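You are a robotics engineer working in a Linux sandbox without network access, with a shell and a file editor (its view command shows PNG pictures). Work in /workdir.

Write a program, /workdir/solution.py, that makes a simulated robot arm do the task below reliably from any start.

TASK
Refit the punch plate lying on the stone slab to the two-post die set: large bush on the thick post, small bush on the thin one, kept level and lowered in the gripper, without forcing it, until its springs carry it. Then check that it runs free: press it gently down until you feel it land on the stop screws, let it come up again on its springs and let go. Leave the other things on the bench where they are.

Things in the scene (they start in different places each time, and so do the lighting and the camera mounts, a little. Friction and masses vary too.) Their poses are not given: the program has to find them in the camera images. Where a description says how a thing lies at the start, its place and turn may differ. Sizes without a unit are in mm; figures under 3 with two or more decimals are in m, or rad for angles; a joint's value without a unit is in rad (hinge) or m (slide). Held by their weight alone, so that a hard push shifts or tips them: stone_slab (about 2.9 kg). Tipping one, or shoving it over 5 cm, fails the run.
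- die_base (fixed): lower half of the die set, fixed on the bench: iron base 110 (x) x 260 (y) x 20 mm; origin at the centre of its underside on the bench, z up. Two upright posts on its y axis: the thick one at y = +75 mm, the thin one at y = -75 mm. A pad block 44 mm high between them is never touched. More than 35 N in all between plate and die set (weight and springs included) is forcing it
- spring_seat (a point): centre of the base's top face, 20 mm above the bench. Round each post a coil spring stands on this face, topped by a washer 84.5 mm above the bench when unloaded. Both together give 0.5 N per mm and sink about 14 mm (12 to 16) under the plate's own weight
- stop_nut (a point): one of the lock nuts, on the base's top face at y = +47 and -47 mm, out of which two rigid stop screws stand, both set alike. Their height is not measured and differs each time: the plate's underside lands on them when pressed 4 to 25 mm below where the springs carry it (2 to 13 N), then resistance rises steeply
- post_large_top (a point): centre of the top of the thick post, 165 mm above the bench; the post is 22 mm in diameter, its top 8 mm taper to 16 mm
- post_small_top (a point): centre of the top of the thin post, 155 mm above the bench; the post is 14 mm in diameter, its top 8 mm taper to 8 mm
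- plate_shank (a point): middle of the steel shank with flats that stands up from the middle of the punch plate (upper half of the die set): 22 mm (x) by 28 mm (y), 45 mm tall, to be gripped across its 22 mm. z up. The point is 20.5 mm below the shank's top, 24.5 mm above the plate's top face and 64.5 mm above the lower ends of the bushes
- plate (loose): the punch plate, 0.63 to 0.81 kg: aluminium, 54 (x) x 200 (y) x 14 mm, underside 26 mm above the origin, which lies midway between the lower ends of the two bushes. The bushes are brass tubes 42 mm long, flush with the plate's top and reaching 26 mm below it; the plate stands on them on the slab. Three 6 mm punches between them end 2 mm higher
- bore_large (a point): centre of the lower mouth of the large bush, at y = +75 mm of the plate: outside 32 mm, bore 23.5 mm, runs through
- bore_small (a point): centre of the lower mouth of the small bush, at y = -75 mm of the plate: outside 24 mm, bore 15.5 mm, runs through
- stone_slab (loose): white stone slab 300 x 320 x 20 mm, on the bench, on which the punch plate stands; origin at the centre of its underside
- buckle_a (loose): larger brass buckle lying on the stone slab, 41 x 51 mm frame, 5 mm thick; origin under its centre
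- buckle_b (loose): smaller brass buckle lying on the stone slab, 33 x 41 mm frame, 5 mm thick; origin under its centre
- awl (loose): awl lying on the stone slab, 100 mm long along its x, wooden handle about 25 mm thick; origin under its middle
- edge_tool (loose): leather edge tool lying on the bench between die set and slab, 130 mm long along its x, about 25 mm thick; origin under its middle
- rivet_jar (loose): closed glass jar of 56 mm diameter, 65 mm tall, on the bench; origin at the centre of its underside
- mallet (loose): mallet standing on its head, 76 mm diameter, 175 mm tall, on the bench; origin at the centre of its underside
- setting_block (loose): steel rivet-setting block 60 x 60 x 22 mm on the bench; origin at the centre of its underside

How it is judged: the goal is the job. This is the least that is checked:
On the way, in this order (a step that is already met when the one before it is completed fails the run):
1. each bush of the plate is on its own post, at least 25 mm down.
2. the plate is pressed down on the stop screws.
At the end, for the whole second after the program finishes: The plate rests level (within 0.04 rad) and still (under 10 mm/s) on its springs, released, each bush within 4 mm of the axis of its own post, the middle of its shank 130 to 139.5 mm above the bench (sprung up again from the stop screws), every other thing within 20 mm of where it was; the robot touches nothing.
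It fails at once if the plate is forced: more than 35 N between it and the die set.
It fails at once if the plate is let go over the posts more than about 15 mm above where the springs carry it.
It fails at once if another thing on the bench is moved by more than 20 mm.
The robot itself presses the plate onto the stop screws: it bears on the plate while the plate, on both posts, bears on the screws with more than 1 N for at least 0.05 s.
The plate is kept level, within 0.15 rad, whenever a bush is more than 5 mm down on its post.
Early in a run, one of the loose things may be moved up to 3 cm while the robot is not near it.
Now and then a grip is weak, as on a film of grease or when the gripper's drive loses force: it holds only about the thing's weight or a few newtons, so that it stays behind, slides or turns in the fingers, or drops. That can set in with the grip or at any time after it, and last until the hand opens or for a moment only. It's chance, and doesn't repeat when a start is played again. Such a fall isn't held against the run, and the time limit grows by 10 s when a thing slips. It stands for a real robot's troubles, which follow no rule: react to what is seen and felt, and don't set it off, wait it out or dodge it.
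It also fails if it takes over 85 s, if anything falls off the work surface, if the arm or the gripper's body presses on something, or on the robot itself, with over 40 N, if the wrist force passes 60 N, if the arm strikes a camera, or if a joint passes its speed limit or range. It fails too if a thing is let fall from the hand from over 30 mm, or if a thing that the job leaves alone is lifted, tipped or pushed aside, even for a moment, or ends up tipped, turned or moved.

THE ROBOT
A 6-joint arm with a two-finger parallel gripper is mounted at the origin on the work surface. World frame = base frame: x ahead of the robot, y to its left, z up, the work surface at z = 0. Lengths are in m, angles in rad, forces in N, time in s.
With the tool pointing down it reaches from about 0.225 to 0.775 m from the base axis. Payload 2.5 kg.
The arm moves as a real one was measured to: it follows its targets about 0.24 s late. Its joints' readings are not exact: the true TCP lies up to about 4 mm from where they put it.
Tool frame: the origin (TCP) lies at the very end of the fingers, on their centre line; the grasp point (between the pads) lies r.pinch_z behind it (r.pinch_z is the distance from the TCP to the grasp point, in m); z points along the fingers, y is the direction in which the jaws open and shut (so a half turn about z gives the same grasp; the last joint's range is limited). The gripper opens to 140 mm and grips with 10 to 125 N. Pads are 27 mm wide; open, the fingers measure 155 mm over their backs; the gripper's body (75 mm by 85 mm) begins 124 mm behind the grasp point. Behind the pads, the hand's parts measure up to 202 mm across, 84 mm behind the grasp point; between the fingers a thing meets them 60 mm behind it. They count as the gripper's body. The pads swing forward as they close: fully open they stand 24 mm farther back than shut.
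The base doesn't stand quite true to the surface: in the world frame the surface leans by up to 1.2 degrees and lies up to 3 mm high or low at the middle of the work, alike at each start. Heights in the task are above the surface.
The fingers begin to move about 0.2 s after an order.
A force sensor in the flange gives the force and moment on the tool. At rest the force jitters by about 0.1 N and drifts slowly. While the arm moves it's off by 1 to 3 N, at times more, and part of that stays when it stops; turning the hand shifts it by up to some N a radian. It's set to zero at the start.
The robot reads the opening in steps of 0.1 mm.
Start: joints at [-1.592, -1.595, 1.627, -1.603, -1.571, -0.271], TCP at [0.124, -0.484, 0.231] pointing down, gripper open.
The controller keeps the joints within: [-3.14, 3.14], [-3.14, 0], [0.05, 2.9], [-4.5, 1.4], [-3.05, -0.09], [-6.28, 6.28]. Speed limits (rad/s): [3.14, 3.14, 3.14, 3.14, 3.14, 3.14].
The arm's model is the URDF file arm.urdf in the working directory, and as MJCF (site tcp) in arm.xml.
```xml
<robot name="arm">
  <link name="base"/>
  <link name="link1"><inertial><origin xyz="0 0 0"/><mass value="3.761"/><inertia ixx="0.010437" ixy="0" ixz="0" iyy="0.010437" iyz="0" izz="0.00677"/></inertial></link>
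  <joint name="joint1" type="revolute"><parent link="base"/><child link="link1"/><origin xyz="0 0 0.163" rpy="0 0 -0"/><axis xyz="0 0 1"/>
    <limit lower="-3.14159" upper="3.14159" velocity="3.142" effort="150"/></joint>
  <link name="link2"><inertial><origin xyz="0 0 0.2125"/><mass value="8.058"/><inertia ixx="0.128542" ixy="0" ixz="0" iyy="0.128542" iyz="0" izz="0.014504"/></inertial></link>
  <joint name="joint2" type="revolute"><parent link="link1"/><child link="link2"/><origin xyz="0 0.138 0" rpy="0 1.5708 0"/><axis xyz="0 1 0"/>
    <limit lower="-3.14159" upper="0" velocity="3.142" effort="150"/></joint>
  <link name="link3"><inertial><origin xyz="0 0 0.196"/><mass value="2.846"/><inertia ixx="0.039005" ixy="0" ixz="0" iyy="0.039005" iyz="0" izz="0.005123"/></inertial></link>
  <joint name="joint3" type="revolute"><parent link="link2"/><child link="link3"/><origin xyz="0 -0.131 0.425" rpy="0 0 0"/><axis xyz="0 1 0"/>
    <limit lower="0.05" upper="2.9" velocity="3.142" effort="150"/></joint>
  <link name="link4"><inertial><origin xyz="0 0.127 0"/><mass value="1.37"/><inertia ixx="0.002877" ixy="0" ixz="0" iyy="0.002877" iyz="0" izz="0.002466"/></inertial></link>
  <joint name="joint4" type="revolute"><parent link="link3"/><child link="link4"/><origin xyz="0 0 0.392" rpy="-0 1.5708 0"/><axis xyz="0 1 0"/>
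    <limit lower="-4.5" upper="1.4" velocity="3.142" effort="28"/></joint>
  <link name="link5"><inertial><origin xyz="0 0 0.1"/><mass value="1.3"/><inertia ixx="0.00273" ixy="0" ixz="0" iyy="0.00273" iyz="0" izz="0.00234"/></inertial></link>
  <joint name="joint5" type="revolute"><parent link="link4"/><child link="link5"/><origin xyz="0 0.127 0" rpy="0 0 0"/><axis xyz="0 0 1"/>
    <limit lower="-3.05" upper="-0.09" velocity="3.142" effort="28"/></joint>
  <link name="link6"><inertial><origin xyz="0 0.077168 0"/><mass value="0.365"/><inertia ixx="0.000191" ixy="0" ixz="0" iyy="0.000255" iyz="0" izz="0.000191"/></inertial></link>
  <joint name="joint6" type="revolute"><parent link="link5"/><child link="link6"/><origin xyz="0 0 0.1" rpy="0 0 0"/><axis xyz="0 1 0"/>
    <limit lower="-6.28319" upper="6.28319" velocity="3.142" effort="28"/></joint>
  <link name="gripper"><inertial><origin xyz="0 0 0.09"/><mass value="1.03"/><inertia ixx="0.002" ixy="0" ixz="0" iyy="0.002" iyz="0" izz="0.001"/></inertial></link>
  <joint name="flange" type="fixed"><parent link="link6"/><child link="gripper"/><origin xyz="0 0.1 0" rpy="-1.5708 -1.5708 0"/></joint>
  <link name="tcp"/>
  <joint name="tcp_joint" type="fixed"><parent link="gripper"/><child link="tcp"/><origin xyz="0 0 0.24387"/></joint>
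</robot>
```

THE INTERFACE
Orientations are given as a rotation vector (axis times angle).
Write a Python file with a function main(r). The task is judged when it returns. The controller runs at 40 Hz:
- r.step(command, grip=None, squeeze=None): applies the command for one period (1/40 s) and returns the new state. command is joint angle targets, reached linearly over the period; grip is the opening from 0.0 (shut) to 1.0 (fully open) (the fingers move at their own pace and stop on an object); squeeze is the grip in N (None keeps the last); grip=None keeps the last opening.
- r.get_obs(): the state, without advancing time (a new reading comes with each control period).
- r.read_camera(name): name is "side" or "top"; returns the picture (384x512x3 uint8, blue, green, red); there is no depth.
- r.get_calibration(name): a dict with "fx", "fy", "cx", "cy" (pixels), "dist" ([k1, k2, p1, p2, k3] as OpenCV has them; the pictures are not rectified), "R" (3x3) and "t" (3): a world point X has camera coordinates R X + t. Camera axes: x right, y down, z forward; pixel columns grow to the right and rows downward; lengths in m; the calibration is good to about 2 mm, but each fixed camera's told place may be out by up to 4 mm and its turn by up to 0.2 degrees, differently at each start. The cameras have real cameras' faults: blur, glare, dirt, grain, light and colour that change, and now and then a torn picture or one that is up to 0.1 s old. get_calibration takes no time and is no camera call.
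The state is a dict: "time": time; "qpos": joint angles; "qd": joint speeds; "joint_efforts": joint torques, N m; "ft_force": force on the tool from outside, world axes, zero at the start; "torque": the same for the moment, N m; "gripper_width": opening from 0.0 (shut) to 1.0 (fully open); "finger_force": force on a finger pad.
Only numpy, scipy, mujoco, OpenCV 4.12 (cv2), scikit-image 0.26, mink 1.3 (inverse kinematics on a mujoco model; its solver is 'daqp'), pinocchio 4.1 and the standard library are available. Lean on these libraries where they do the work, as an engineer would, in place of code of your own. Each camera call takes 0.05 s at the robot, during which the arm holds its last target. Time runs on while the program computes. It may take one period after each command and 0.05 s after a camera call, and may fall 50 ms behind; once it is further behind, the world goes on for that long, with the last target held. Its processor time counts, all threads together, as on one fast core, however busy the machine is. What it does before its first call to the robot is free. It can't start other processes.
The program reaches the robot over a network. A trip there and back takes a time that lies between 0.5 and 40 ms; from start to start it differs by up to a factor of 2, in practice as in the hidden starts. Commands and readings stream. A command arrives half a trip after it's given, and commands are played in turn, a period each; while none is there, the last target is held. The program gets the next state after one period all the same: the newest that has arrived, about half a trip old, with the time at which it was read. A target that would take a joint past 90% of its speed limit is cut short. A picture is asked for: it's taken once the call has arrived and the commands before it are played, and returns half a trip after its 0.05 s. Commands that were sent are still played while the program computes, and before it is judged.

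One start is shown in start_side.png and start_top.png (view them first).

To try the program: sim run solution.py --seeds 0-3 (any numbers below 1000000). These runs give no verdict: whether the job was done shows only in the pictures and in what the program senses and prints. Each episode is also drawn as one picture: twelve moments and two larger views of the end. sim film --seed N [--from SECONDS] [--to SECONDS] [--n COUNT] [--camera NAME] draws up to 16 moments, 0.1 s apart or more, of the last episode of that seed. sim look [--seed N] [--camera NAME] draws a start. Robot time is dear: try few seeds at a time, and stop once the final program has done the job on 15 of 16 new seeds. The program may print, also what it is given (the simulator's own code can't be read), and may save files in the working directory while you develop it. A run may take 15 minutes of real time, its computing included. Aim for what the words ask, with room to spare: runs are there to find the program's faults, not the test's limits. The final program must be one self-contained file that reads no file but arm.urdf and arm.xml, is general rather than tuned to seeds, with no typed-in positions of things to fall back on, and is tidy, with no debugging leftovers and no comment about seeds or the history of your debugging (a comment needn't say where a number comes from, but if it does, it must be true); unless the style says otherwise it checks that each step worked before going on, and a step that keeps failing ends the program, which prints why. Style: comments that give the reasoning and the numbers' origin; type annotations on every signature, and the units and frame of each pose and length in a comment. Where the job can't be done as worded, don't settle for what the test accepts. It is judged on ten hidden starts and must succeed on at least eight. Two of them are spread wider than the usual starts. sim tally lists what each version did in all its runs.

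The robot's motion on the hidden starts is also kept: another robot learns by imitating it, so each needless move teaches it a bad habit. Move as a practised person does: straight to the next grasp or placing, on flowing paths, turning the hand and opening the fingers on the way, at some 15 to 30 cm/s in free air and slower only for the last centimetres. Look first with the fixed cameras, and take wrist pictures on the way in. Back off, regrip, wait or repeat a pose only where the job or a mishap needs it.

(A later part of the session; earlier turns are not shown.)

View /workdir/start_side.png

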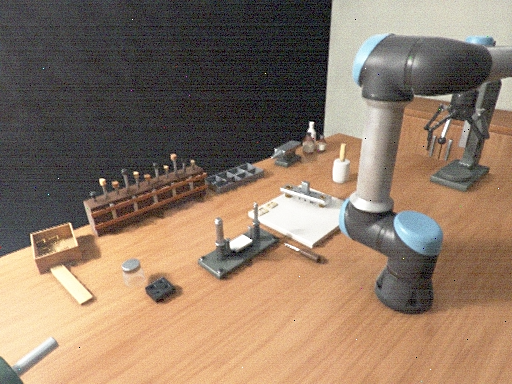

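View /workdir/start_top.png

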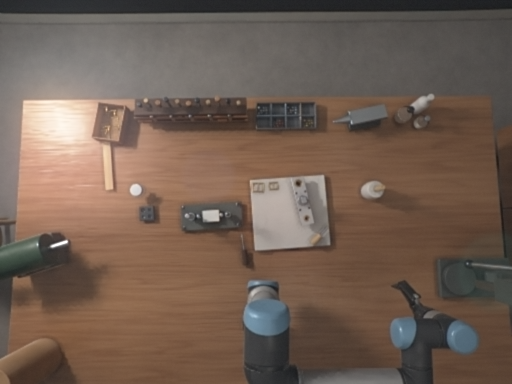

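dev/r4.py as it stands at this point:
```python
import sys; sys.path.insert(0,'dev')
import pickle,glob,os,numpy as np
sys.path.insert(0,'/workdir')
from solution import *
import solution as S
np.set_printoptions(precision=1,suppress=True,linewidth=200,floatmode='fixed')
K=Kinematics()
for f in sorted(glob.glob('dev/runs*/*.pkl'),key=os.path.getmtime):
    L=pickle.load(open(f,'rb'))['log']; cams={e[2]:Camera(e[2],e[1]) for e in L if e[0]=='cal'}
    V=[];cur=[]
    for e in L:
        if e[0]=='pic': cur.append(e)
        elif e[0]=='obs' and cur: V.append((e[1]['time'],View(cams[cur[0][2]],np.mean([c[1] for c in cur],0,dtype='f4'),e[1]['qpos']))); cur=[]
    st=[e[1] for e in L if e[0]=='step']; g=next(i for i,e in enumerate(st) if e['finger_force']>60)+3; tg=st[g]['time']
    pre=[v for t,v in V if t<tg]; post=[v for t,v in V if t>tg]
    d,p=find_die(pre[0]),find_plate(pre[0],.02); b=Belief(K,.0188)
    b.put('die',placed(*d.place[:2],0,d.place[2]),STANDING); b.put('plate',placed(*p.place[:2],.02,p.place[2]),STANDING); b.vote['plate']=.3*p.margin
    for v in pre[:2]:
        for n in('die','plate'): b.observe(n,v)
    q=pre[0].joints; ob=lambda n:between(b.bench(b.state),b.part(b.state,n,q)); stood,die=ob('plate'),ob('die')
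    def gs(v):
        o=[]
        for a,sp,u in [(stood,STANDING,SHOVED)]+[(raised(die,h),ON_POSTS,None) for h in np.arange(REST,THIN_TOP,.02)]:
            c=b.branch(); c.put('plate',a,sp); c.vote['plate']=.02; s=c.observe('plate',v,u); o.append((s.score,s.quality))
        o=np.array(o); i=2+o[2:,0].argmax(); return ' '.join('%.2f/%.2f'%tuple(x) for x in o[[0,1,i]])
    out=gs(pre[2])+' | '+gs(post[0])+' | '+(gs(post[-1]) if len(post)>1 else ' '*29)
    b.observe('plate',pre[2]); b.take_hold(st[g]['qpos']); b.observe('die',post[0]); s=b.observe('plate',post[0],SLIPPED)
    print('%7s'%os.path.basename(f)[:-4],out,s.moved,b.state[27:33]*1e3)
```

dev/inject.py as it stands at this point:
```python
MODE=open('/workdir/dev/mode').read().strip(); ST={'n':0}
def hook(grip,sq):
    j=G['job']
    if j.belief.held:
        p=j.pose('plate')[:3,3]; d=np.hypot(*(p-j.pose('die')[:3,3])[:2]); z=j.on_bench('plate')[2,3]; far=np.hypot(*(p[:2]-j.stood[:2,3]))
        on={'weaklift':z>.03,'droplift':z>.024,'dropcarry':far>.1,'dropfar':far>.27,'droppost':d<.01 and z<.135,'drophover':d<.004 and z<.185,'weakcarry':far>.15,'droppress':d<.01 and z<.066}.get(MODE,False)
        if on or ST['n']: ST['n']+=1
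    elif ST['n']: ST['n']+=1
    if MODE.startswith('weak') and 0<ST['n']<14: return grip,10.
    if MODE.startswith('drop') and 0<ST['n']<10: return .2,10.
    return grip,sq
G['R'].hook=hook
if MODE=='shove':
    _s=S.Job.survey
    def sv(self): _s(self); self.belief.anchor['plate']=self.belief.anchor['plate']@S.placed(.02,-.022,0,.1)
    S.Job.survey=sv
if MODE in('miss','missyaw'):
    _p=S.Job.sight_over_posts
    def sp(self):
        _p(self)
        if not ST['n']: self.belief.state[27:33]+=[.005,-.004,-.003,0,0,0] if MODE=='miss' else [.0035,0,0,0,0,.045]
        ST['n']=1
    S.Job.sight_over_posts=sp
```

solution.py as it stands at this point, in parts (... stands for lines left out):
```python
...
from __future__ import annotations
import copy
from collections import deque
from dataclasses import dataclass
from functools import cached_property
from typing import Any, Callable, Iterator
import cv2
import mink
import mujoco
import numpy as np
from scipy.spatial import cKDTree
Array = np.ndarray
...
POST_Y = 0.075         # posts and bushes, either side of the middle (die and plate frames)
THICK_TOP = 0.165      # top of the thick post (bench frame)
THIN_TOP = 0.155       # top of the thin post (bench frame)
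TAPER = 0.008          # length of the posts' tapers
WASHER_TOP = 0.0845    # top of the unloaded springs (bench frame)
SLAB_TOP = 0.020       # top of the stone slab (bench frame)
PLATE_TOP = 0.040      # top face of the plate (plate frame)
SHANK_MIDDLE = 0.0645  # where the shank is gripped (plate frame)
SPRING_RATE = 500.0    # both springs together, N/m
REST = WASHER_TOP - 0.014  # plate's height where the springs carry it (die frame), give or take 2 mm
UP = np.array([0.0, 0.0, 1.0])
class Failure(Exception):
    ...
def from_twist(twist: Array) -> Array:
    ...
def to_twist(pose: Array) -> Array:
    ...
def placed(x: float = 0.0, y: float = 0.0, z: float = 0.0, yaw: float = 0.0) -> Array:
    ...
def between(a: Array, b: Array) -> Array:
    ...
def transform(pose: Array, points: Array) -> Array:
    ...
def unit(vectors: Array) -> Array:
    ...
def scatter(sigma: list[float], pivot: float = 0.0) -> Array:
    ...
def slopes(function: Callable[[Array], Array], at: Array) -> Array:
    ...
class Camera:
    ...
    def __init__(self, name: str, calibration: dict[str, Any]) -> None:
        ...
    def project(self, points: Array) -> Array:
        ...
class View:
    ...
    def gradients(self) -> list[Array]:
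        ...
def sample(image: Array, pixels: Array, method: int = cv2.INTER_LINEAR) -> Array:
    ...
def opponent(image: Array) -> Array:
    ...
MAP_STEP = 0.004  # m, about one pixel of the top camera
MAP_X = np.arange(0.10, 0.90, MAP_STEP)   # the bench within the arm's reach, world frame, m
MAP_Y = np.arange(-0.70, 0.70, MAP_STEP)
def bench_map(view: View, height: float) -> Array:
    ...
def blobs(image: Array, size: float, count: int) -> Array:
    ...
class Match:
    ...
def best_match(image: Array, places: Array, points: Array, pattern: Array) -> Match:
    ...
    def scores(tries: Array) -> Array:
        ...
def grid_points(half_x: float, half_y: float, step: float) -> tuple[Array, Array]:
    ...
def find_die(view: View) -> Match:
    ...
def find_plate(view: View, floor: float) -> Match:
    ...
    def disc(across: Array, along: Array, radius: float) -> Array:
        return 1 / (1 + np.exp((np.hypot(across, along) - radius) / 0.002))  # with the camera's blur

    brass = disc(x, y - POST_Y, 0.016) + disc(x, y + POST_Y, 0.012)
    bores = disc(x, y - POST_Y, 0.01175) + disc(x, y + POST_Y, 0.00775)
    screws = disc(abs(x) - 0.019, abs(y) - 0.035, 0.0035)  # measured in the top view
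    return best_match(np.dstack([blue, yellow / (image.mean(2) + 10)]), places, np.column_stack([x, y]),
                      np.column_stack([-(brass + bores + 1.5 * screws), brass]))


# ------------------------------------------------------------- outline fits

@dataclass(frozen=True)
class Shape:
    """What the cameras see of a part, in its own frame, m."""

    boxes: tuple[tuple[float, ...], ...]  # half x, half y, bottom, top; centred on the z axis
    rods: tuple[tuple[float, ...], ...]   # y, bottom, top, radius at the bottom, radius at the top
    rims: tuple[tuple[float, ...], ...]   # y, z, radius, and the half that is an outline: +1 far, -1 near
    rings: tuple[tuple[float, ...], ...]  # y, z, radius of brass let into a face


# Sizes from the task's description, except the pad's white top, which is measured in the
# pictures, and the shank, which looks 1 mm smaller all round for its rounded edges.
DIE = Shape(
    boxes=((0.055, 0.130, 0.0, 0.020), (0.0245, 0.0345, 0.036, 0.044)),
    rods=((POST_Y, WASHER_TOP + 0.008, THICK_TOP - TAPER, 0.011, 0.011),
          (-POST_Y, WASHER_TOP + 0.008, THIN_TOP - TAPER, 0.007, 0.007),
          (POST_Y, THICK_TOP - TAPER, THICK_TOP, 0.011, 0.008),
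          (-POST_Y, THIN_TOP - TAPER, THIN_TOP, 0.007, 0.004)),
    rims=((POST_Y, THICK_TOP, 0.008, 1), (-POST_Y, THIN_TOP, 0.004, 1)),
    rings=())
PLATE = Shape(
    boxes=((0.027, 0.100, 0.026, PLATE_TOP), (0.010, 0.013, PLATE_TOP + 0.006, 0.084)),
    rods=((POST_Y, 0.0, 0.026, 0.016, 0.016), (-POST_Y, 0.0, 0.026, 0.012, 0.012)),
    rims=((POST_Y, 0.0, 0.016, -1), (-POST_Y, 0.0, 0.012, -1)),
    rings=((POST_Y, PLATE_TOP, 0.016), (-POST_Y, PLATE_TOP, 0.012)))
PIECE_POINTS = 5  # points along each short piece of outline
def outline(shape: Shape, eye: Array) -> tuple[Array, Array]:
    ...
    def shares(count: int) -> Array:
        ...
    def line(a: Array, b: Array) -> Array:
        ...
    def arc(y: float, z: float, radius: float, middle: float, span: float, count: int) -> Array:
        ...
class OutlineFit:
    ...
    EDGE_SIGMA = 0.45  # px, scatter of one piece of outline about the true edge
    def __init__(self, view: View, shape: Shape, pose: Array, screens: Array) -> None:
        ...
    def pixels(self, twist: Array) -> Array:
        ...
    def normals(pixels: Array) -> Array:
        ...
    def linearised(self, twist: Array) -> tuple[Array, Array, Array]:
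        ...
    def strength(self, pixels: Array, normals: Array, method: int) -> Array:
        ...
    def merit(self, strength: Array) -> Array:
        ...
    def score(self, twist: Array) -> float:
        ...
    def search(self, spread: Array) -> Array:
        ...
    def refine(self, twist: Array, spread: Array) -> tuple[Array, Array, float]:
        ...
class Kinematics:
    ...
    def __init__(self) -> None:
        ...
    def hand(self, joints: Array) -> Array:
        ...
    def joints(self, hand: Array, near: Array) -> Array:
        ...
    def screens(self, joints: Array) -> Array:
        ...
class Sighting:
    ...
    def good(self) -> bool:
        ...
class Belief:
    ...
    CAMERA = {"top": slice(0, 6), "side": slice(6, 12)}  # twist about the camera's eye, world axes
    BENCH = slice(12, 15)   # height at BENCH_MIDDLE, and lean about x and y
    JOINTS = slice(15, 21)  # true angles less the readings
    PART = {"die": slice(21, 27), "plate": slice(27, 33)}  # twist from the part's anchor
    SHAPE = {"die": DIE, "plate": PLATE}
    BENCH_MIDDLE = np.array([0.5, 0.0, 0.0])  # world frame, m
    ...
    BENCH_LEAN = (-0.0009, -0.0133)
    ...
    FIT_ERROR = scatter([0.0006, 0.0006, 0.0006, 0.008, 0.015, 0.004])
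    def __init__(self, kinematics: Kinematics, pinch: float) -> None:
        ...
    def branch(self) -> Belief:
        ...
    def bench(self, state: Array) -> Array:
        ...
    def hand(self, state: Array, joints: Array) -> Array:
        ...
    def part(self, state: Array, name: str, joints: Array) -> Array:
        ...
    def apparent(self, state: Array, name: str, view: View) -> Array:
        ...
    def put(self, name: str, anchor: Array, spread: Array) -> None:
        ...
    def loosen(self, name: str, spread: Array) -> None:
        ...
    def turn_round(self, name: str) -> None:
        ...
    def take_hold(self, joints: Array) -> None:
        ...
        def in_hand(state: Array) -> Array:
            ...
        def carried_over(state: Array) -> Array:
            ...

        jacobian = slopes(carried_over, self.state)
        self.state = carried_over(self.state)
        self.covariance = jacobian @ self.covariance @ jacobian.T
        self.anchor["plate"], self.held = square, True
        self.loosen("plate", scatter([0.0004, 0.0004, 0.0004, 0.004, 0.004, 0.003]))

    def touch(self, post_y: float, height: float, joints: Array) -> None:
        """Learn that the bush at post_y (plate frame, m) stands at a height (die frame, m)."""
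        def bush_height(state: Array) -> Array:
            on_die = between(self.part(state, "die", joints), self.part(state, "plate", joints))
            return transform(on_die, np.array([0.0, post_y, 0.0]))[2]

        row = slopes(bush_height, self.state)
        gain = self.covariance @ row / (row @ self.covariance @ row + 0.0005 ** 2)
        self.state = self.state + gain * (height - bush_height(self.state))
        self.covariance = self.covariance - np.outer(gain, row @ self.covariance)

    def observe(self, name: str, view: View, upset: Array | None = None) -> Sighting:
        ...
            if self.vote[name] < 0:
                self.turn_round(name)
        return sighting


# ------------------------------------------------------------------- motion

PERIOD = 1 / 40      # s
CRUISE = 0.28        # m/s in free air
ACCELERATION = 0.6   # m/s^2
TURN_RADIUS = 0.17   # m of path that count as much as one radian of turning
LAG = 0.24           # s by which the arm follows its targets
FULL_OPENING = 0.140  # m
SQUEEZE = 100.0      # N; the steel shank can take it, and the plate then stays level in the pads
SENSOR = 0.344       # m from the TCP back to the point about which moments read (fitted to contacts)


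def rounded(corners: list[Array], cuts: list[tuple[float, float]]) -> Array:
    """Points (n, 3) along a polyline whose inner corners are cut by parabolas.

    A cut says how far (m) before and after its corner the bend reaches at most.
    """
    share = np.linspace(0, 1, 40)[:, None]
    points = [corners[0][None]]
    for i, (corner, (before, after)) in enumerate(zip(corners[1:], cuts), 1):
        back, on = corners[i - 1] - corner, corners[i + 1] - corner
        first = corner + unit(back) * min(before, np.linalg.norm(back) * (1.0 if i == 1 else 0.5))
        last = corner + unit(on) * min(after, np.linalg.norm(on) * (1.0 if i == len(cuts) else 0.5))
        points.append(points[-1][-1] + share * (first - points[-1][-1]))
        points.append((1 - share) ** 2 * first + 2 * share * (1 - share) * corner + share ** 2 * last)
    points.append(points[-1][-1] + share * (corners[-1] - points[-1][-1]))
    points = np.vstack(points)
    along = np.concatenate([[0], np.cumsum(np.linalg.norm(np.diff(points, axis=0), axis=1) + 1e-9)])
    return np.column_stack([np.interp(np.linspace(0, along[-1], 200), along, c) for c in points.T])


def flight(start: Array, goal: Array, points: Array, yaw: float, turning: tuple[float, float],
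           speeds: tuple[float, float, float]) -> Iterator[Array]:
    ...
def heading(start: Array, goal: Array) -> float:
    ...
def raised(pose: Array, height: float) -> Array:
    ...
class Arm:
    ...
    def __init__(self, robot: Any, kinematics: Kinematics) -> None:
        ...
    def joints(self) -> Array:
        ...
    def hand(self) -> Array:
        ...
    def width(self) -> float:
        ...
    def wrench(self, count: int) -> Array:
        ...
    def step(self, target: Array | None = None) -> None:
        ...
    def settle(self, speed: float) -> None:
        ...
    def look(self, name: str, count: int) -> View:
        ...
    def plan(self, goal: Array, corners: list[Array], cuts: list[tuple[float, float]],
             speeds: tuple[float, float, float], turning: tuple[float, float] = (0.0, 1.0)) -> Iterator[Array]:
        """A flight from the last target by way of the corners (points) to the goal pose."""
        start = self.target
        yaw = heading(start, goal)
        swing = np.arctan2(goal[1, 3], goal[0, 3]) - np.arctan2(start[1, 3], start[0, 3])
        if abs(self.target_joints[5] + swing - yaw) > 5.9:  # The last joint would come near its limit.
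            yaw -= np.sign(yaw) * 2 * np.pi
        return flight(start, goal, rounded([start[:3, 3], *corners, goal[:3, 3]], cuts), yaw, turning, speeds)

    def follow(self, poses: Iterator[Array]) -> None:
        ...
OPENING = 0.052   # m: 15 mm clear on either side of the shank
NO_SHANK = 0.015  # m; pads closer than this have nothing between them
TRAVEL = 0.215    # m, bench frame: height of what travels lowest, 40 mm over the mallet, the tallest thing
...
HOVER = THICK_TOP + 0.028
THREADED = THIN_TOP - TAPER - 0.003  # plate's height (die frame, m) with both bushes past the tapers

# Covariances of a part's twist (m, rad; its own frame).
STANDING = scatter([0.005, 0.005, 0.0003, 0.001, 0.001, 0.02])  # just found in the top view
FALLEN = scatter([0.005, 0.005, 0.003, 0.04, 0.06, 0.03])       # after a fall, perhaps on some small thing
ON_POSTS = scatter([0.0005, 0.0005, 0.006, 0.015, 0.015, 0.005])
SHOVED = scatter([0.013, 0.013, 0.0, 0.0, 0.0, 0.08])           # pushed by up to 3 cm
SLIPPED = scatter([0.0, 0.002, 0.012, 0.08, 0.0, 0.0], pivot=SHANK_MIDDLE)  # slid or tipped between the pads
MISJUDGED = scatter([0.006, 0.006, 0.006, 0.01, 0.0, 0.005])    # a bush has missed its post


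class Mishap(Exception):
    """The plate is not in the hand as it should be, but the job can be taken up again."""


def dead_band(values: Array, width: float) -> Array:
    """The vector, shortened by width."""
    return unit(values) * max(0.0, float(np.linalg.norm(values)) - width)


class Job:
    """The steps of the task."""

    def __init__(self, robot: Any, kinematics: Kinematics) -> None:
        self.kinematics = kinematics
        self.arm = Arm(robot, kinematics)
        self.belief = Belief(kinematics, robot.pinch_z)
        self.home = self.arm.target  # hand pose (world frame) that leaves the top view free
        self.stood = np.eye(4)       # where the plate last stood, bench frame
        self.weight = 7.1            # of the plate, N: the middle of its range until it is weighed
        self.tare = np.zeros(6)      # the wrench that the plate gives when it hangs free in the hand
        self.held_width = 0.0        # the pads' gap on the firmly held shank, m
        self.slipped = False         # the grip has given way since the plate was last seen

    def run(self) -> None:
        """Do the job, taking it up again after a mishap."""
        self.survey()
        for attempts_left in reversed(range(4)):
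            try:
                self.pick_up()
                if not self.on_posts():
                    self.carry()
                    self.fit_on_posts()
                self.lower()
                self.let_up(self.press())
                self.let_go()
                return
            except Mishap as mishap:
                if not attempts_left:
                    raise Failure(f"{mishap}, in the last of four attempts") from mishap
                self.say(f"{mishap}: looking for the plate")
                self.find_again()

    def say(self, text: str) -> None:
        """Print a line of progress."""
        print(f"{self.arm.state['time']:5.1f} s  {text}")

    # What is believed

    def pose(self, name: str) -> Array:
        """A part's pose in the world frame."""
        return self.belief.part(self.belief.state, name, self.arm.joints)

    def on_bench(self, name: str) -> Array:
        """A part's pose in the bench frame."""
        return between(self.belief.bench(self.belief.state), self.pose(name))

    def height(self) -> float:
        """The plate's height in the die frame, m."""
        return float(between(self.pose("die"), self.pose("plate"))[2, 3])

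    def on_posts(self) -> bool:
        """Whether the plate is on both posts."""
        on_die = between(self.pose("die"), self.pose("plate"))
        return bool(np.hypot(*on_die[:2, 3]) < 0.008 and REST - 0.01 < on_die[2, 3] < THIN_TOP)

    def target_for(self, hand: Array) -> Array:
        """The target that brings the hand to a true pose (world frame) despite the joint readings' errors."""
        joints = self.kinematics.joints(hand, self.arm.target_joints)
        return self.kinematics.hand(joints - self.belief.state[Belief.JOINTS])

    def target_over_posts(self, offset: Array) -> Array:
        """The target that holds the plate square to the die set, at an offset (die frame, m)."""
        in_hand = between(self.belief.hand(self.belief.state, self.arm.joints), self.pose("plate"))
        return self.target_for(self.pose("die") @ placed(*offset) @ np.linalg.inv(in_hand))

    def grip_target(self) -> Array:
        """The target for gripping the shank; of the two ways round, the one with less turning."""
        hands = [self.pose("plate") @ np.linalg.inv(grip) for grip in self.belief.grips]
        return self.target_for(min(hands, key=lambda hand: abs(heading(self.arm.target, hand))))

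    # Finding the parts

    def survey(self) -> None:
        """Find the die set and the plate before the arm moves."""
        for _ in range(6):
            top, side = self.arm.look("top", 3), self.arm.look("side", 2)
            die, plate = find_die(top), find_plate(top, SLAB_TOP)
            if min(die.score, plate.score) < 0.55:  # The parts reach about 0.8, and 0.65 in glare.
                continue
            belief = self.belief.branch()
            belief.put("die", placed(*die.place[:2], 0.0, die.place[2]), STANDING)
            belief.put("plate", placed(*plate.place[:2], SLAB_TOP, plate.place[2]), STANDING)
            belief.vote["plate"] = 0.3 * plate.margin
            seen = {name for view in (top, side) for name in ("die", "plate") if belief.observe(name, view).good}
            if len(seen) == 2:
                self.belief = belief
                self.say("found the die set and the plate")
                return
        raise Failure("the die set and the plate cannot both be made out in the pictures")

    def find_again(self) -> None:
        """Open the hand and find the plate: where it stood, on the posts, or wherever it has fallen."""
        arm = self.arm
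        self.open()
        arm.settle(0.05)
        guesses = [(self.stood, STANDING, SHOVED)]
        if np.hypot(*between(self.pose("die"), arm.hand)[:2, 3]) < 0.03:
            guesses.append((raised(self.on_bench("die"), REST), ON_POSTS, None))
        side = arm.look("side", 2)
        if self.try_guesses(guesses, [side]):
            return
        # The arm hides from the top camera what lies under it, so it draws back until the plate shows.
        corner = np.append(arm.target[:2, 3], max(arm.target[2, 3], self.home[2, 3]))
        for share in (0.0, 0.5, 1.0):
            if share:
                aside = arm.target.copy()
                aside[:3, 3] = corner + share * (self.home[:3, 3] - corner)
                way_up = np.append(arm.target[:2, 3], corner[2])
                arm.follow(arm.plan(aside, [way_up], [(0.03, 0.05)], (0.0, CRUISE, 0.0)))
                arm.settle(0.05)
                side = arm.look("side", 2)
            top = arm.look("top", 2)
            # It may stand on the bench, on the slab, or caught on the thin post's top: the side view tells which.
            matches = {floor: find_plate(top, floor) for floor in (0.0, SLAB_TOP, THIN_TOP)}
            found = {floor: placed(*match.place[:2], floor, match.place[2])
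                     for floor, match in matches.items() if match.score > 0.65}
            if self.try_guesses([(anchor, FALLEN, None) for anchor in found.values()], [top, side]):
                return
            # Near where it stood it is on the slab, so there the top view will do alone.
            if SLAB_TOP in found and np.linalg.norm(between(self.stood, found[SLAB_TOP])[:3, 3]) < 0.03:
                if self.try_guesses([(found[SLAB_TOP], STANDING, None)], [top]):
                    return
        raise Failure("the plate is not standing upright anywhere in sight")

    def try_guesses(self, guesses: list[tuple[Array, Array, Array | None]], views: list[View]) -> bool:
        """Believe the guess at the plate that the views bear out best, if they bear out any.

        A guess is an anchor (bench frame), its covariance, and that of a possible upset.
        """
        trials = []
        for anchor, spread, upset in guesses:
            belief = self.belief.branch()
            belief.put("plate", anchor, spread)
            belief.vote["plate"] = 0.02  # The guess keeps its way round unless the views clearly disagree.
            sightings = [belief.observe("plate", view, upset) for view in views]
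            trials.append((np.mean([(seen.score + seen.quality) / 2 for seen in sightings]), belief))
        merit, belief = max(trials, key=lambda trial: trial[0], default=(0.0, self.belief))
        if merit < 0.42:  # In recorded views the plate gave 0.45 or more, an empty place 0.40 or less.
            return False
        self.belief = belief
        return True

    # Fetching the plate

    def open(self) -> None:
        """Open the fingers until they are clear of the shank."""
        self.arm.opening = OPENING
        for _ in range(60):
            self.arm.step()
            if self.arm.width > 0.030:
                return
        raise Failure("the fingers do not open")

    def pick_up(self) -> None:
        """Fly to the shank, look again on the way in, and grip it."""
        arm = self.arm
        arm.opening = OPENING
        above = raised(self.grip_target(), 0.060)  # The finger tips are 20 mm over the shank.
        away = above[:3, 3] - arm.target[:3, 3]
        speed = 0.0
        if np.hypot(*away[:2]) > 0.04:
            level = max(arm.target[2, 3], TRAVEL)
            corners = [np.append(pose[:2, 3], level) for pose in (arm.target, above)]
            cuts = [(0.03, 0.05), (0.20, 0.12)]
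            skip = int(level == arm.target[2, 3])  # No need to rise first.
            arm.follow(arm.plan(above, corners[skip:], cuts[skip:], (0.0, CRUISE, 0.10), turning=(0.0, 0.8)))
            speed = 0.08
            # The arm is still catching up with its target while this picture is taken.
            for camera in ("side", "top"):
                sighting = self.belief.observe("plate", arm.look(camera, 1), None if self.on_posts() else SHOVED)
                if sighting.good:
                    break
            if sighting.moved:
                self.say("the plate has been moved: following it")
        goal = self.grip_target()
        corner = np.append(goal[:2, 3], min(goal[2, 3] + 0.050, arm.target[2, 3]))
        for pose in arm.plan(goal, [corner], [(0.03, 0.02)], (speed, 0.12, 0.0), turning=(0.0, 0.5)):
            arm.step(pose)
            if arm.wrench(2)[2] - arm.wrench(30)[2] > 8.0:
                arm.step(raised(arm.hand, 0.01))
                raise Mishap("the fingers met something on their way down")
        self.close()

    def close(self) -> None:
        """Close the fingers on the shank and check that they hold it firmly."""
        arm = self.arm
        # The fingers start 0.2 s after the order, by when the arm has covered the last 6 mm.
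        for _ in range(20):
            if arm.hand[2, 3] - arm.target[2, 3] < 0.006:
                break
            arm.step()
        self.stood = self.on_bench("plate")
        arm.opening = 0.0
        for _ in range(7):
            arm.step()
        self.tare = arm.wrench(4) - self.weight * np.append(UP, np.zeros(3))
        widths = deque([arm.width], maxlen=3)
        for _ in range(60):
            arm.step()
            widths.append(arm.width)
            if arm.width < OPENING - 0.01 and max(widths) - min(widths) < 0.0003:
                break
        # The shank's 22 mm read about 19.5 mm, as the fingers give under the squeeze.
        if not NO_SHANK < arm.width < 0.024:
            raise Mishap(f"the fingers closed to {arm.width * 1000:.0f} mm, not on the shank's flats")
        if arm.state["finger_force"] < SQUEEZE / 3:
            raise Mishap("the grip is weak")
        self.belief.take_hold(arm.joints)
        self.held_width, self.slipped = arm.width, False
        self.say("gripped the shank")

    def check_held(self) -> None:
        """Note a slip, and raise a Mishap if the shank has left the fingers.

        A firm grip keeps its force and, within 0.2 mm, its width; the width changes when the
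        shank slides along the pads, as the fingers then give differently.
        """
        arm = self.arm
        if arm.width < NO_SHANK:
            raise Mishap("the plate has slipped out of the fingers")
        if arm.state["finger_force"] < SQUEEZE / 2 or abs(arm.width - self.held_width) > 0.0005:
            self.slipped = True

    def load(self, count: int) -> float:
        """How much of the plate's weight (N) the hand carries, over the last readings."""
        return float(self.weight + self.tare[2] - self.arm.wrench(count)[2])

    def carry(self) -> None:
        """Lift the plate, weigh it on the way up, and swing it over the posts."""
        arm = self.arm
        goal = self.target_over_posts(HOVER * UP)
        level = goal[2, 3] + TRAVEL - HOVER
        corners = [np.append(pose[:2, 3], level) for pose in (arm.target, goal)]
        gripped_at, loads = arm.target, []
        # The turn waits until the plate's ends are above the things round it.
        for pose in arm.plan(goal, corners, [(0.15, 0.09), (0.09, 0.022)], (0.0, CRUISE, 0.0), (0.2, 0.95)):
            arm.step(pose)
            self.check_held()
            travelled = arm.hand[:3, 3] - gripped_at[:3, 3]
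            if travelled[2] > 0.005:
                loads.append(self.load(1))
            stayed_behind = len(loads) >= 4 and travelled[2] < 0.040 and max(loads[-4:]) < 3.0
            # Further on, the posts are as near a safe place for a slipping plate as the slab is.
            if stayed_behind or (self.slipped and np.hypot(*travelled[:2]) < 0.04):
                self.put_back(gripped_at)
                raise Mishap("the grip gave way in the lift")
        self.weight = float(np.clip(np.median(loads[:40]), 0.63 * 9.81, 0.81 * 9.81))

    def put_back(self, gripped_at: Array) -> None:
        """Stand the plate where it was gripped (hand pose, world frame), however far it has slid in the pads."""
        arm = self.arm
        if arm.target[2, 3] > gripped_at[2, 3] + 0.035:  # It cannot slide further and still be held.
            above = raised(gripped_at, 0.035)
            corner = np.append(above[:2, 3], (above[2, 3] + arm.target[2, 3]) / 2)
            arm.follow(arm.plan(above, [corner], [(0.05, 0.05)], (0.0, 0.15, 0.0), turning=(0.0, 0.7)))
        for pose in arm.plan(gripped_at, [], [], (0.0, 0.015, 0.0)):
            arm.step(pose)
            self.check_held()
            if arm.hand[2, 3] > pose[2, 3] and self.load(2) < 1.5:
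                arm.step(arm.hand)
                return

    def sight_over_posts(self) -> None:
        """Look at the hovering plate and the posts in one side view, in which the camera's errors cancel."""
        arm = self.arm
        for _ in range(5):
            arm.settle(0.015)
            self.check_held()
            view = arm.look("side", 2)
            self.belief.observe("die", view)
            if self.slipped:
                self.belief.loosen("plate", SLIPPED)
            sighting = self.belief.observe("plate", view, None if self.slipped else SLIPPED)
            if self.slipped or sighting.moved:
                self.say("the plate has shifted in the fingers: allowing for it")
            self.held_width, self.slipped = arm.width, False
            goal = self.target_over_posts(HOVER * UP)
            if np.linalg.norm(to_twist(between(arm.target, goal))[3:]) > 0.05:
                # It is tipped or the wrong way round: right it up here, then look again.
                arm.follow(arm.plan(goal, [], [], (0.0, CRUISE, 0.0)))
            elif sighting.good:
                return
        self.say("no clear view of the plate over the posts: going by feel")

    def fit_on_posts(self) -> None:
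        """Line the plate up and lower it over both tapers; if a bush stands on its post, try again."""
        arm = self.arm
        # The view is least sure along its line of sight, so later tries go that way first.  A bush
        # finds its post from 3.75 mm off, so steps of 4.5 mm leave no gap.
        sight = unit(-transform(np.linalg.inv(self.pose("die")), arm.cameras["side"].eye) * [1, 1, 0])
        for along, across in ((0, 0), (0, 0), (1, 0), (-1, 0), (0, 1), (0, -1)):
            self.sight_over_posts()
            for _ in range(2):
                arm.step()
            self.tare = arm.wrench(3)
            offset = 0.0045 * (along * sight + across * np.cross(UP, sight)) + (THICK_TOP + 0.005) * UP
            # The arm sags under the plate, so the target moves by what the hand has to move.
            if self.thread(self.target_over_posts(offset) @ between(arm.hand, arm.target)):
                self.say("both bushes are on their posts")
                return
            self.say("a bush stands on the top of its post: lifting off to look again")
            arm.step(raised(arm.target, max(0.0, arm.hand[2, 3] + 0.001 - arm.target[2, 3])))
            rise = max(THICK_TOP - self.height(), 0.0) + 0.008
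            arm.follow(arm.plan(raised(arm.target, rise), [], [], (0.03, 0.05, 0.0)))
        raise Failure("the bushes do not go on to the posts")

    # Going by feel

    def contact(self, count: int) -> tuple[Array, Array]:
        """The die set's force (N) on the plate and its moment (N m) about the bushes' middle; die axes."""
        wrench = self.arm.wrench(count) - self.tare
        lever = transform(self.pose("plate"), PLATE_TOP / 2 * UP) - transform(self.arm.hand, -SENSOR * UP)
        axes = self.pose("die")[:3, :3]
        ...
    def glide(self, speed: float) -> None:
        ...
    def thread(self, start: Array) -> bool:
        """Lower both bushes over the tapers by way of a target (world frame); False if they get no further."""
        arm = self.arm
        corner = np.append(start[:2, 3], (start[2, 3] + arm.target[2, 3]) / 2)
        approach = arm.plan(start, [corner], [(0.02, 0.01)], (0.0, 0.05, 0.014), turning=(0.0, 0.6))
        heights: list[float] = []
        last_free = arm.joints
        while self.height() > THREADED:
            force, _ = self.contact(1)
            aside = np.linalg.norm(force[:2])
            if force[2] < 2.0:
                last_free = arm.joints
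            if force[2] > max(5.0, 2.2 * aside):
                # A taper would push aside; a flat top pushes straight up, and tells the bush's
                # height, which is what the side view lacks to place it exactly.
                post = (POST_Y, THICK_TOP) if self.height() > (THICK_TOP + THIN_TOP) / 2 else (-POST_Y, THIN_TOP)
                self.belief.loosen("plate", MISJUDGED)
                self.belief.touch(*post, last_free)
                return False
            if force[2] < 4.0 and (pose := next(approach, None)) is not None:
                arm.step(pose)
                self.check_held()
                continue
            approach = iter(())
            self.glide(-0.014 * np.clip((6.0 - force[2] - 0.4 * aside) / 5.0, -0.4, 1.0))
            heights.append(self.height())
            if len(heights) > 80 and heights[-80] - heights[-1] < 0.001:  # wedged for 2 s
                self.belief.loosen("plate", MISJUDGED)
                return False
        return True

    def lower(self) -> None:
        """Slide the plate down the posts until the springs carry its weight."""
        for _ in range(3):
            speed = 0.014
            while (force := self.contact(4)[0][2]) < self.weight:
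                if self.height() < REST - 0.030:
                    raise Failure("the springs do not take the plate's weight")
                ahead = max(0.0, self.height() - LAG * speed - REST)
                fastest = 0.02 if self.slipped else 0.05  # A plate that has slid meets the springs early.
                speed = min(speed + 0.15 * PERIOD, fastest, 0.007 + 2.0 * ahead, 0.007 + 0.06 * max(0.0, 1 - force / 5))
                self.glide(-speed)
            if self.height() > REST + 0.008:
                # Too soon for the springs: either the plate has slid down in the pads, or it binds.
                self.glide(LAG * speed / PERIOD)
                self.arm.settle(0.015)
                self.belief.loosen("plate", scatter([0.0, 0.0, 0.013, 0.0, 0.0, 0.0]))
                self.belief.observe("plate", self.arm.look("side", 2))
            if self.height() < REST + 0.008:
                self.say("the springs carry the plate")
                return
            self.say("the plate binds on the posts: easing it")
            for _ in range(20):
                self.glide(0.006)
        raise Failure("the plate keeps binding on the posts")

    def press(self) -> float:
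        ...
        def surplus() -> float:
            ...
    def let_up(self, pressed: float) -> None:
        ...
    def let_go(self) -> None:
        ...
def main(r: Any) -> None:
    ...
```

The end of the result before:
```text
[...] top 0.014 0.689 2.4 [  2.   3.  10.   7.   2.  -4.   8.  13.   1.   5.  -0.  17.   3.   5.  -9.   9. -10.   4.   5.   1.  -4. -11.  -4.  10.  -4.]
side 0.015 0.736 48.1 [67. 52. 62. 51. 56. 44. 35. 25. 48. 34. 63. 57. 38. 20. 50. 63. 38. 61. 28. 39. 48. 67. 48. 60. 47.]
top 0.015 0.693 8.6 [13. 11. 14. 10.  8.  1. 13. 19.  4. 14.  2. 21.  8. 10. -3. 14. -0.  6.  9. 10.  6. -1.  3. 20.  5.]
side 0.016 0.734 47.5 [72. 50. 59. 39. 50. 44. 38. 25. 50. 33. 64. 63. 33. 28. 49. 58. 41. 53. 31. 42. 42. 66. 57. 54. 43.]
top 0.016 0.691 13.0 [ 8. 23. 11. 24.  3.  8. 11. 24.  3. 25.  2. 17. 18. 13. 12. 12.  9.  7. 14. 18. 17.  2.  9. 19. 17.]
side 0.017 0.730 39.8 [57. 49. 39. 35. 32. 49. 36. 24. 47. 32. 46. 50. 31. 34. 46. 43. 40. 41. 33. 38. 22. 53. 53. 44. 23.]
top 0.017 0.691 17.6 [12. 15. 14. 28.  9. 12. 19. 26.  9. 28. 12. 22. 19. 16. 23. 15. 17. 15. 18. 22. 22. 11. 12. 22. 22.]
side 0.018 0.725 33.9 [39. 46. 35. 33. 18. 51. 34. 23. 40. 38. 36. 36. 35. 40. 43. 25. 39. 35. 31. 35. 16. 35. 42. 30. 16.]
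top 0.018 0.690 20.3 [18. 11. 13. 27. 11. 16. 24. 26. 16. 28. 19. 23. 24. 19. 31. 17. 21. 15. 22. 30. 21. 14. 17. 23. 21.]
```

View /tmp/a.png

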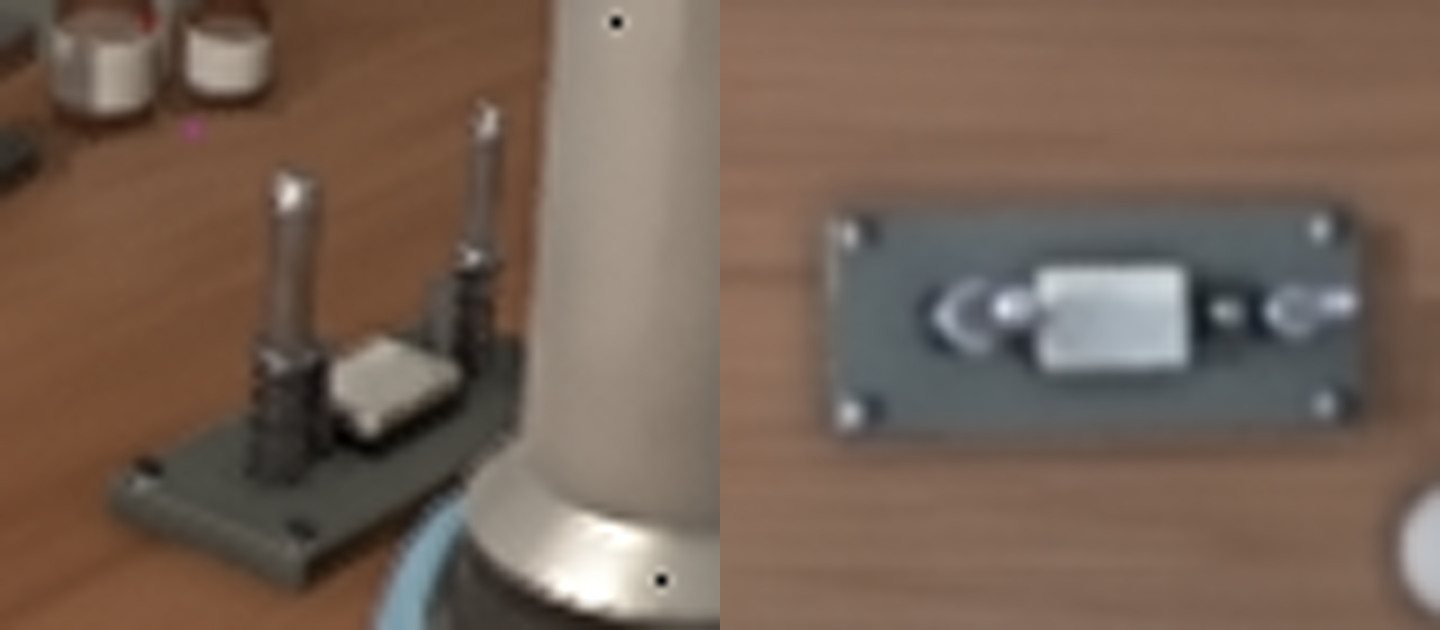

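```bash
cd /workdir; python - <<'E'
s=open('solution.py').read()
def rep(a,b,n=1):
    global s
    assert s.count(a)>=1,a
    s=s.replace(a,b)
def cut(a,b,new):
    global s
    i=s.index(a);j=s.index(b,i); s=s[:i]+new+s[j:]
rep('''THIN_TOP, 0.007, 0.004)),
    rims=((POST_Y, THICK_TOP, 0.008, 1), (-POST_Y, THIN_TOP, 0.004, 1)),''','''THIN_TOP, 0.007, 0.004),
          (POST_Y, 0.030, WASHER_TOP - 0.003, 0.015, 0.015),
          (-POST_Y, 0.030, WASHER_TOP - 0.003, 0.011, 0.011)),
    rims=((POST_Y, THICK_TOP, 0.008, 1), (-POST_Y, THIN_TOP, 0.004, 1),
          (POST_Y, WASHER_TOP, 0.017, 1), (-POST_Y, WASHER_TOP, 0.013, 1),
          (POST_Y, WASHER_TOP - 0.002, 0.017, -1), (-POST_Y, WASHER_TOP - 0.002, 0.013, -1)),''')
rep('''except the pad's white top, which is measured in the
# pictures, and the shank, which looks 1 mm smaller all round for its rounded edges.''','''except those measured in the pictures: the pad's white top,
# the springs' and washers' radii, and the shank, which looks 1 mm smaller for its rounded edges.''')
rep('''            arm.step(raised(arm.target, max(0.0, arm.hand[2, 3] + 0.001 - arm.target[2, 3])))
            rise = max(THICK_TOP - self.height(), 0.0) + 0.008
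            arm.follow(arm.plan(raised(arm.target, rise), [], [], (0.03, 0.05, 0.0)))
''','''            self.lift_off(max(THICK_TOP - self.height(), 0.0) + 0.008)
''')
rep('''self.say("a bush stands on the top of its post: lifting off to look again")''','''self.say("the bushes do not go on: lifting off to look again")''')
rep('''    # Going by feel
''','''    def lift_off(self, rise: float) -> None:
        """Take back the target's lead over the hand at once, then go up by rise (m)."""
        arm = self.arm
        arm.step(raised(arm.target, max(0.0, arm.hand[2, 3] + 0.001 - arm.target[2, 3])))
        arm.follow(arm.plan(raised(arm.target, rise), [], [], (0.03, 0.05, 0.0)))

    # Going by feel
''')
cut("            if force[2] > max(5.0, 2.2 * aside):","            if force[2] < 4.0 and",'''            on_a_top = force[2] > max(5.0, 2.2 * aside)  # A taper would push aside as well.
            if on_a_top and self.height() > (THICK_TOP + THIN_TOP) / 2:
                # The touch tells the bush's height, which the side view lacks to place it exactly.
                self.belief.loosen("plate", MISJUDGED)
                self.belief.touch(last_free)
                return False
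            if on_a_top:
                # The large bush is on, so the small one can only be off to the left or to the right.
                if not swings:
                    break
                self.say("the small bush stands on its post: swinging the plate about the thick one")
                self.lift_off(0.002)
                post = self.pose("die") @ placed(y=POST_Y)
                swung = post @ placed(yaw=swings.pop()) @ between(post, arm.target)
                arm.follow(arm.plan(swung, [], [], (0.0, 0.02, 0.0)))
                arm.settle(0.015)
                heights.clear()
                continue
''')
rep('''        last_free = arm.joints
        while self.height() > THREADED:
''','''        swings = [-0.06, 0.03]  # rad; the small bush finds its post from 0.025 rad off
        last_free = arm.joints
        # It gives up when the plate has been wedged for 2 s.
        while len(heights) < 80 or heights[-80] - heights[-1] > 0.001:
            if self.height() < THREADED:
                return True
''')
cut("            if len(heights) > 80 and","    def lower(",'''        self.belief.loosen("plate", MISJUDGED)
        return False

''')
rep('''    def touch(self, post_y: float, height: float, joints: Array) -> None:
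        """Learn that the bush at post_y (plate frame, m) stands at a height (die frame, m)."""''','''    def touch(self, joints: Array) -> None:
        """Learn that the large bush just touches the top of the thick post at these joint readings."""''')
rep("np.array([0.0, post_y, 0.0])","np.array([0.0, POST_Y, 0.0])"); rep("gain * (height - bush","gain * (THICK_TOP - bush")
rep("MISJUDGED = scatter([0.006, 0.006, 0.006, 0.01, 0.0, 0.005])    #","MISJUDGED = scatter([0.006, 0.006, 0.006, 0.01, 0.0, 0.01])     #")
open('solution.py','w').write(s)
E
cat > dev/r5.py <<'E'
import sys,pickle,glob,os,numpy as np; sys.path.insert(0,'/workdir')
from solution import *
import solution as S
from dataclasses import replace
np.set_printoptions(precision=1,suppress=True,linewidth=250,floatmode='fixed')
K=Kinematics(); RS=[]
for f in sorted(glob.glob('dev/runs*/*.pkl'),key=os.path.getmtime):
    d=pickle.load(open(f,'rb')); L=d['log']; cams={e[2]:Camera(e[2],e[1]) for e in L if e[0]=='cal'}
    V=[];cur=[]
    for e in L:
        if e[0]=='pic': cur.append(e)
        elif e[0]=='obs' and cur: V.append((e[1]['time'],View(cams[cur[0][2]],np.mean([c[1] for c in cur],0,dtype='f4'),e[1]['qpos']))); cur=[]
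    st=[e[1] for e in L if e[0]=='step']; g=next(i for i,e in enumerate(st) if e['finger_force']>60)+3; tg=st[g]['time']; byt={e['time']:e for e in st}
    sl=[byt[t]['qpos'] for t,v,p,*_ in d['trace'] if .085<p[2]<.14 and v<0]
    if not sl or np.ptp([e['gripper_width'] for e in st[g:] if e['time']<d['trace'][-1][0]-1])>.003: continue
    pre=[v for t,v in V if t<tg]; RS.append((f,pre,[v for t,v in V if t>tg][0],st[g]['qpos'],sl,find_die(pre[0]),find_plate(pre[0],.02)))
def ev(name,flip=0,v=False):
    E=[];W=[]
    for f,pre,hov,qg,sl,d,p in RS:
        b=Belief(K,.0188); yaw=(d.place[2]+np.pi/2)%np.pi-np.pi/2+flip
        b.put('die',placed(*d.place[:2],0,yaw),STANDING); b.put('plate',placed(*p.place[:2],.02,p.place[2]),STANDING); b.vote['plate']=.3*p.margin
        for x in pre[:2]:
            for n in('die','plate'): b.observe(n,x)
        W.append(b.vote['die']*np.sign(b.anchor['die'][0,0])*1e3)
        for x in pre[2:]: b.observe('plate',x,SHOVED)
        b.take_hold(qg); b.observe('die',hov); b.observe('plate',hov,SLIPPED)
        E.append(np.mean([transform(between(b.part(b.state,'die',q),b.part(b.state,'plate',q)),np.array([[0,.075,.02],[0,-.075,.02]]))[:,:2].ravel()-[0,.075,0,-.075] for q in sl[::4]],0)*1e3)
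    E=np.array(E); r=np.hypot(E[:,0],E[:,1]); print(name,len(E),'mean',E.mean(0),'sd',E.std(0),'max r %.1f'%r.max(),'minvote %.0f'%min(W)); 
    if v: print(r)
if __name__=='__main__':
    ev('new',v=True); ev('flip',np.pi)
    Belief.SHAPE['die']=replace(DIE,rods=DIE.rods[:4],rims=DIE.rims[:2]); ev('old',v=True)
E
OMP_NUM_THREADS=1 python dev/r5.py
```

```text
new 20 mean [0.4 0.4 0.4 0.4] sd [0.7 0.8 0.8 0.8] max r 2.2 minvote 28
[1.1 1.0 0.7 0.9 2.0 2.1 1.3 1.1 1.2 0.6 0.7 0.8 0.3 0.6 0.2 0.5 2.2 1.2 0.6 1.7]
flip 20 mean [0.5 0.5 0.3 0.5] sd [0.7 0.7 0.9 0.7] max r 2.2 minvote 24
old 20 mean [0.5 0.4 0.3 0.4] sd [0.7 0.8 0.8 0.8] max r 2.6 minvote 16
[1.3 0.6 0.7 0.6 1.9 2.0 1.5 1.2 1.2 0.6 0.8 0.9 0.3 0.8 0.2 0.7 2.6 1.2 0.6 1.6]
```

```bash
cd /workdir; python - <<'E'
s=open('solution.py').read()
def rep(a,b,n=1):
    global s
    assert s.count(a)>=1,a
    s=s.replace(a,b)
def cut(a,b,new):
    global s
    i=s.index(a);j=s.index(b,i); s=s[:i]+new+s[j:]
rep('''            arm.follow(arm.plan(above, [corner], [(0.05, 0.05)], (0.0, 0.15, 0.0), turning=(0.0, 0.7)))
''','''            for pose in arm.plan(above, [corner], [(0.05, 0.05)], (0.0, 0.15, 0.0), turning=(0.0, 0.7)):
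                arm.step(pose)
                self.check_held()
''')
rep('''        return flight(start, goal, rounded([start[:3, 3], *corners, goal[:3, 3]], cuts), yaw, turning, speeds)
''','''        points = rounded([start[:3, 3], *corners, goal[:3, 3]], cuts)
        # A long straight way would pass close to the arm's own shoulder: bow it outwards.
        radius = np.linalg.norm(points[:, :2], axis=1)
        bow = min(KEEP_OUT, radius[0], radius[-1]) - radius.min()
        if bow > 0.005:
            share = np.linalg.norm(points[:, :2] - points[0, :2], axis=1)[:, None]
            share /= share.max()
            points[:, :2] += unit(points[:, :2]) * bow * 4 * share * (1 - share)
        return flight(start, goal, points, yaw, turning, speeds)
''')
cut("PERIOD = 1 / 40","\n\ndef rounded",'''PERIOD = 1 / 40       # s
LAG = 0.24            # s by which the arm follows its targets
CRUISE = 0.28         # m/s in free air
ACCELERATION = 0.6    # m/s^2
TURN_RADIUS = 0.17    # m of path that count as much as one radian of turning
KEEP_OUT = 0.30       # m from the base's axis; the arm's reach begins at 0.225
FULL_OPENING = 0.140  # m
SQUEEZE = 100.0       # N; the steel shank can take it, and the plate then stays level in the pads
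SENSOR = 0.344        # m from the TCP back to the point about which moments read (fitted to contacts)
''')
cut("        away = above[:3, 3]","            # The arm is still",'''        away, speed = np.hypot(*(above - arm.target)[:2, 3]), 0.0
        if away > 0.008:  # Otherwise, after a slip, the open fingers are in line with the shank already.
            level = max(arm.target[2, 3], TRAVEL if away > 0.05 else above[2, 3])
            corners, cuts = [np.append(above[:2, 3], level)], [(0.20, 0.12)]
            if level > arm.target[2, 3]:
                corners, cuts = [np.append(arm.target[:2, 3], level), *corners], [(0.02, 0.02), *cuts]
            speed = 0.09 if level > above[2, 3] + 0.02 else 0.0
            arm.follow(arm.plan(above, corners, cuts, (0.0, CRUISE, speed), turning=(0.0, 0.8)))
''')
open('solution.py','w').write(s)
E
sed -i "s/'droplift':z>.024,/'droplift':z>.024,'dropmid':z>.05,/; s/0<ST\['n'\]<10: return/0<ST['n']<7: return/" dev/inject.py
t(){ echo $1 > dev/mode; echo "== $1"; sim run dev/rec.py --seeds $2 | grep -v 'drawn\|printed\|^1 run'; }; t missyaw 23; t dropmid 26; t drophover 27; t droppress 28; t dropfar 29
```

```text
== missyaw
seed 23: ran (29.29 s, 0.09 s of it while the program computed)
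  peaks (forces smoothed over 0.04 s; joint_speed as a share of its limit): {'wrist_N': 16.05, 'joint_speed': 0.32}
      0.3 s  found the die set and the plate
      3.9 s  gripped the shank
      8.4 s  the grip gave way in the lift: looking for the plate
      9.5 s  gripped the shank
     10.1 s  the grip gave way in the lift: looking for the plate
     11.2 s  gripped the shank
     16.5 s  the small bush stands on its post: swinging the plate about the thick one
     18.6 s  both bushes are on their posts
     20.9 s  the springs carry the plate
     25.8 s  landed on the stop screws, 20 mm further down
     28.0 s  done: the plate runs free, its shank 133.5 mm high
    dt 0.76/0.70 pt 0.52/0.49 ds 0.74/0.79 ps 0.67/0.64 ps 0.63/0.65 ps 0.66/0.64 ps 0.67/0.60 ds 0.73/0.77 ps 0.68/0.63 ps 0.52/0.53
    key 73516 err [3.4 0.1] maxF 24.5 maxM 0.44 W 7.9 minff 36 votes {'die': 0.136, 'plate': 0.09}
== dropmid
seed 26: ran (23.77 s, 0.11 s of it while the program computed)
  peaks (forces smoothed over 0.04 s; joint_speed as a share of its limit): {'wrist_N': 15.4, 'joint_speed': 0.24}
      0.3 s  found the die set and the plate
      4.4 s  gripped the shank
      5.3 s  the grip gave way in the lift: looking for the plate
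      6.8 s  gripped the shank
     13.0 s  both bushes are on their posts
     15.1 s  the springs carry the plate
     20.2 s  landed on the stop screws, 21 mm further down
     22.5 s  done: the plate runs free, its shank 135.6 mm high
    dt 0.61/0.67 pt 0.67/0.53 ds 0.61/0.77 ps 0.50/0.65 ps 0.52/0.64 ps 0.49/0.59 ds 0.64/0.77 ps 0.71/0.64 ps 0.53/0.55
    key 174801 err [0.  0.3] maxF 22.0 maxM 0.59 W 7.0 minff 89 votes {'die': 0.12, 'plate': 0.107}
== drophover
seed 27: ran (17.33 s, 0.1 s of it while the program computed)
  peaks (forces smoothed over 0.04 s; joint_speed as a share of its limit): {'wrist_N': 11.02, 'joint_speed': 0.51}
      0.3 s  found the die set and the plate
      5.0 s  gripped the shank
     10.0 s  the bushes do not go on: lifting off to look again
     10.6 s  the plate has slipped out of the fingers: looking for the plate
     12.8 s  gripped the shank
     12.8 s  the springs carry the plate
     14.3 s  landed on the stop screws, 6 mm further down
     16.0 s  done: the plate runs free, its shank 135.3 mm high
    dt 0.69/0.69 pt 0.58/0.56 ds 0.63/0.69 ps 0.68/0.66 ps 0.71/0.67 ds 0.61/0.68 ps 0.46/0.51 ps 0.29/0.36 ps 0.53/0.48 ps 0.47/0.47
    key 178121 err None maxF 18.2 maxM 0.28 W 7.4 minff 0 votes {'die': 0.055, 'plate': 0.018}
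== droppress
seed 28: ran (18.26 s, 0.12 s of it while the program computed)
  peaks (forces smoothed over 0.04 s; joint_speed as a share of its limit): {'wrist_N': 11.16, 'joint_speed': 0.52}
      0.3 s  found the die set and the plate
      4.3 s  gripped the shank
     10.8 s  both bushes are on their posts
     13.2 s  the springs carry the plate
     15.4 s  landed on the stop screws, 9 mm further down
     17.0 s  done: the plate runs free, its shank 134.0 mm high
    dt 0.73/0.71 pt 0.60/0.51 ds 0.68/0.73 ps 0.59/0.62 ps 0.57/0.61 ds 0.66/0.72 ps 0.65/0.58 ps 0.54/0.52
    key 305438 err [0.1 0.3] maxF 21.5 maxM 0.35 W 7.6 minff 87 votes {'die': 0.109, 'plate': 0.087}
== dropfar
seed 29: ran (25.69 s, 0.28 s of it while the program computed)
  peaks (forces smoothed over 0.04 s; joint_speed as a share of its limit): {'wrist_N': 12.3, 'joint_speed': 0.3}
      0.3 s  found the die set and the plate
      3.6 s  gripped the shank
      6.3 s  the plate has slipped out of the fingers: looking for the plate
     12.4 s  gripped the shank
     17.8 s  both bushes are on their posts
     19.9 s  the springs carry the plate
     22.4 s  landed on the stop screws, 12 mm further down
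     24.4 s  done: the plate runs free, its shank 135.3 mm high
    dt 0.71/0.70 pt 0.51/0.49 ds 0.66/0.75 ps 0.47/0.54 ps 0.44/0.57 ps 0.16/0.29 pt 0.08/0.24 ps 0.00/0.00 pt 0.61/0.60 ps 0.55/0.53 pt 0.60/0.60 ps 0.29/0.45 pt 0.07/0.22 ps 0.21/0.35 ps 0.54/0.52 ds 0.66/0.74 ps 0.62/0.61 ps 0.48/0.50
    key 498198 err [ 1.5 -0.3] maxF 19.0 maxM 0.52 W 6.8 minff 0 votes {'die': 0.125, 'plate': 0.089}
```

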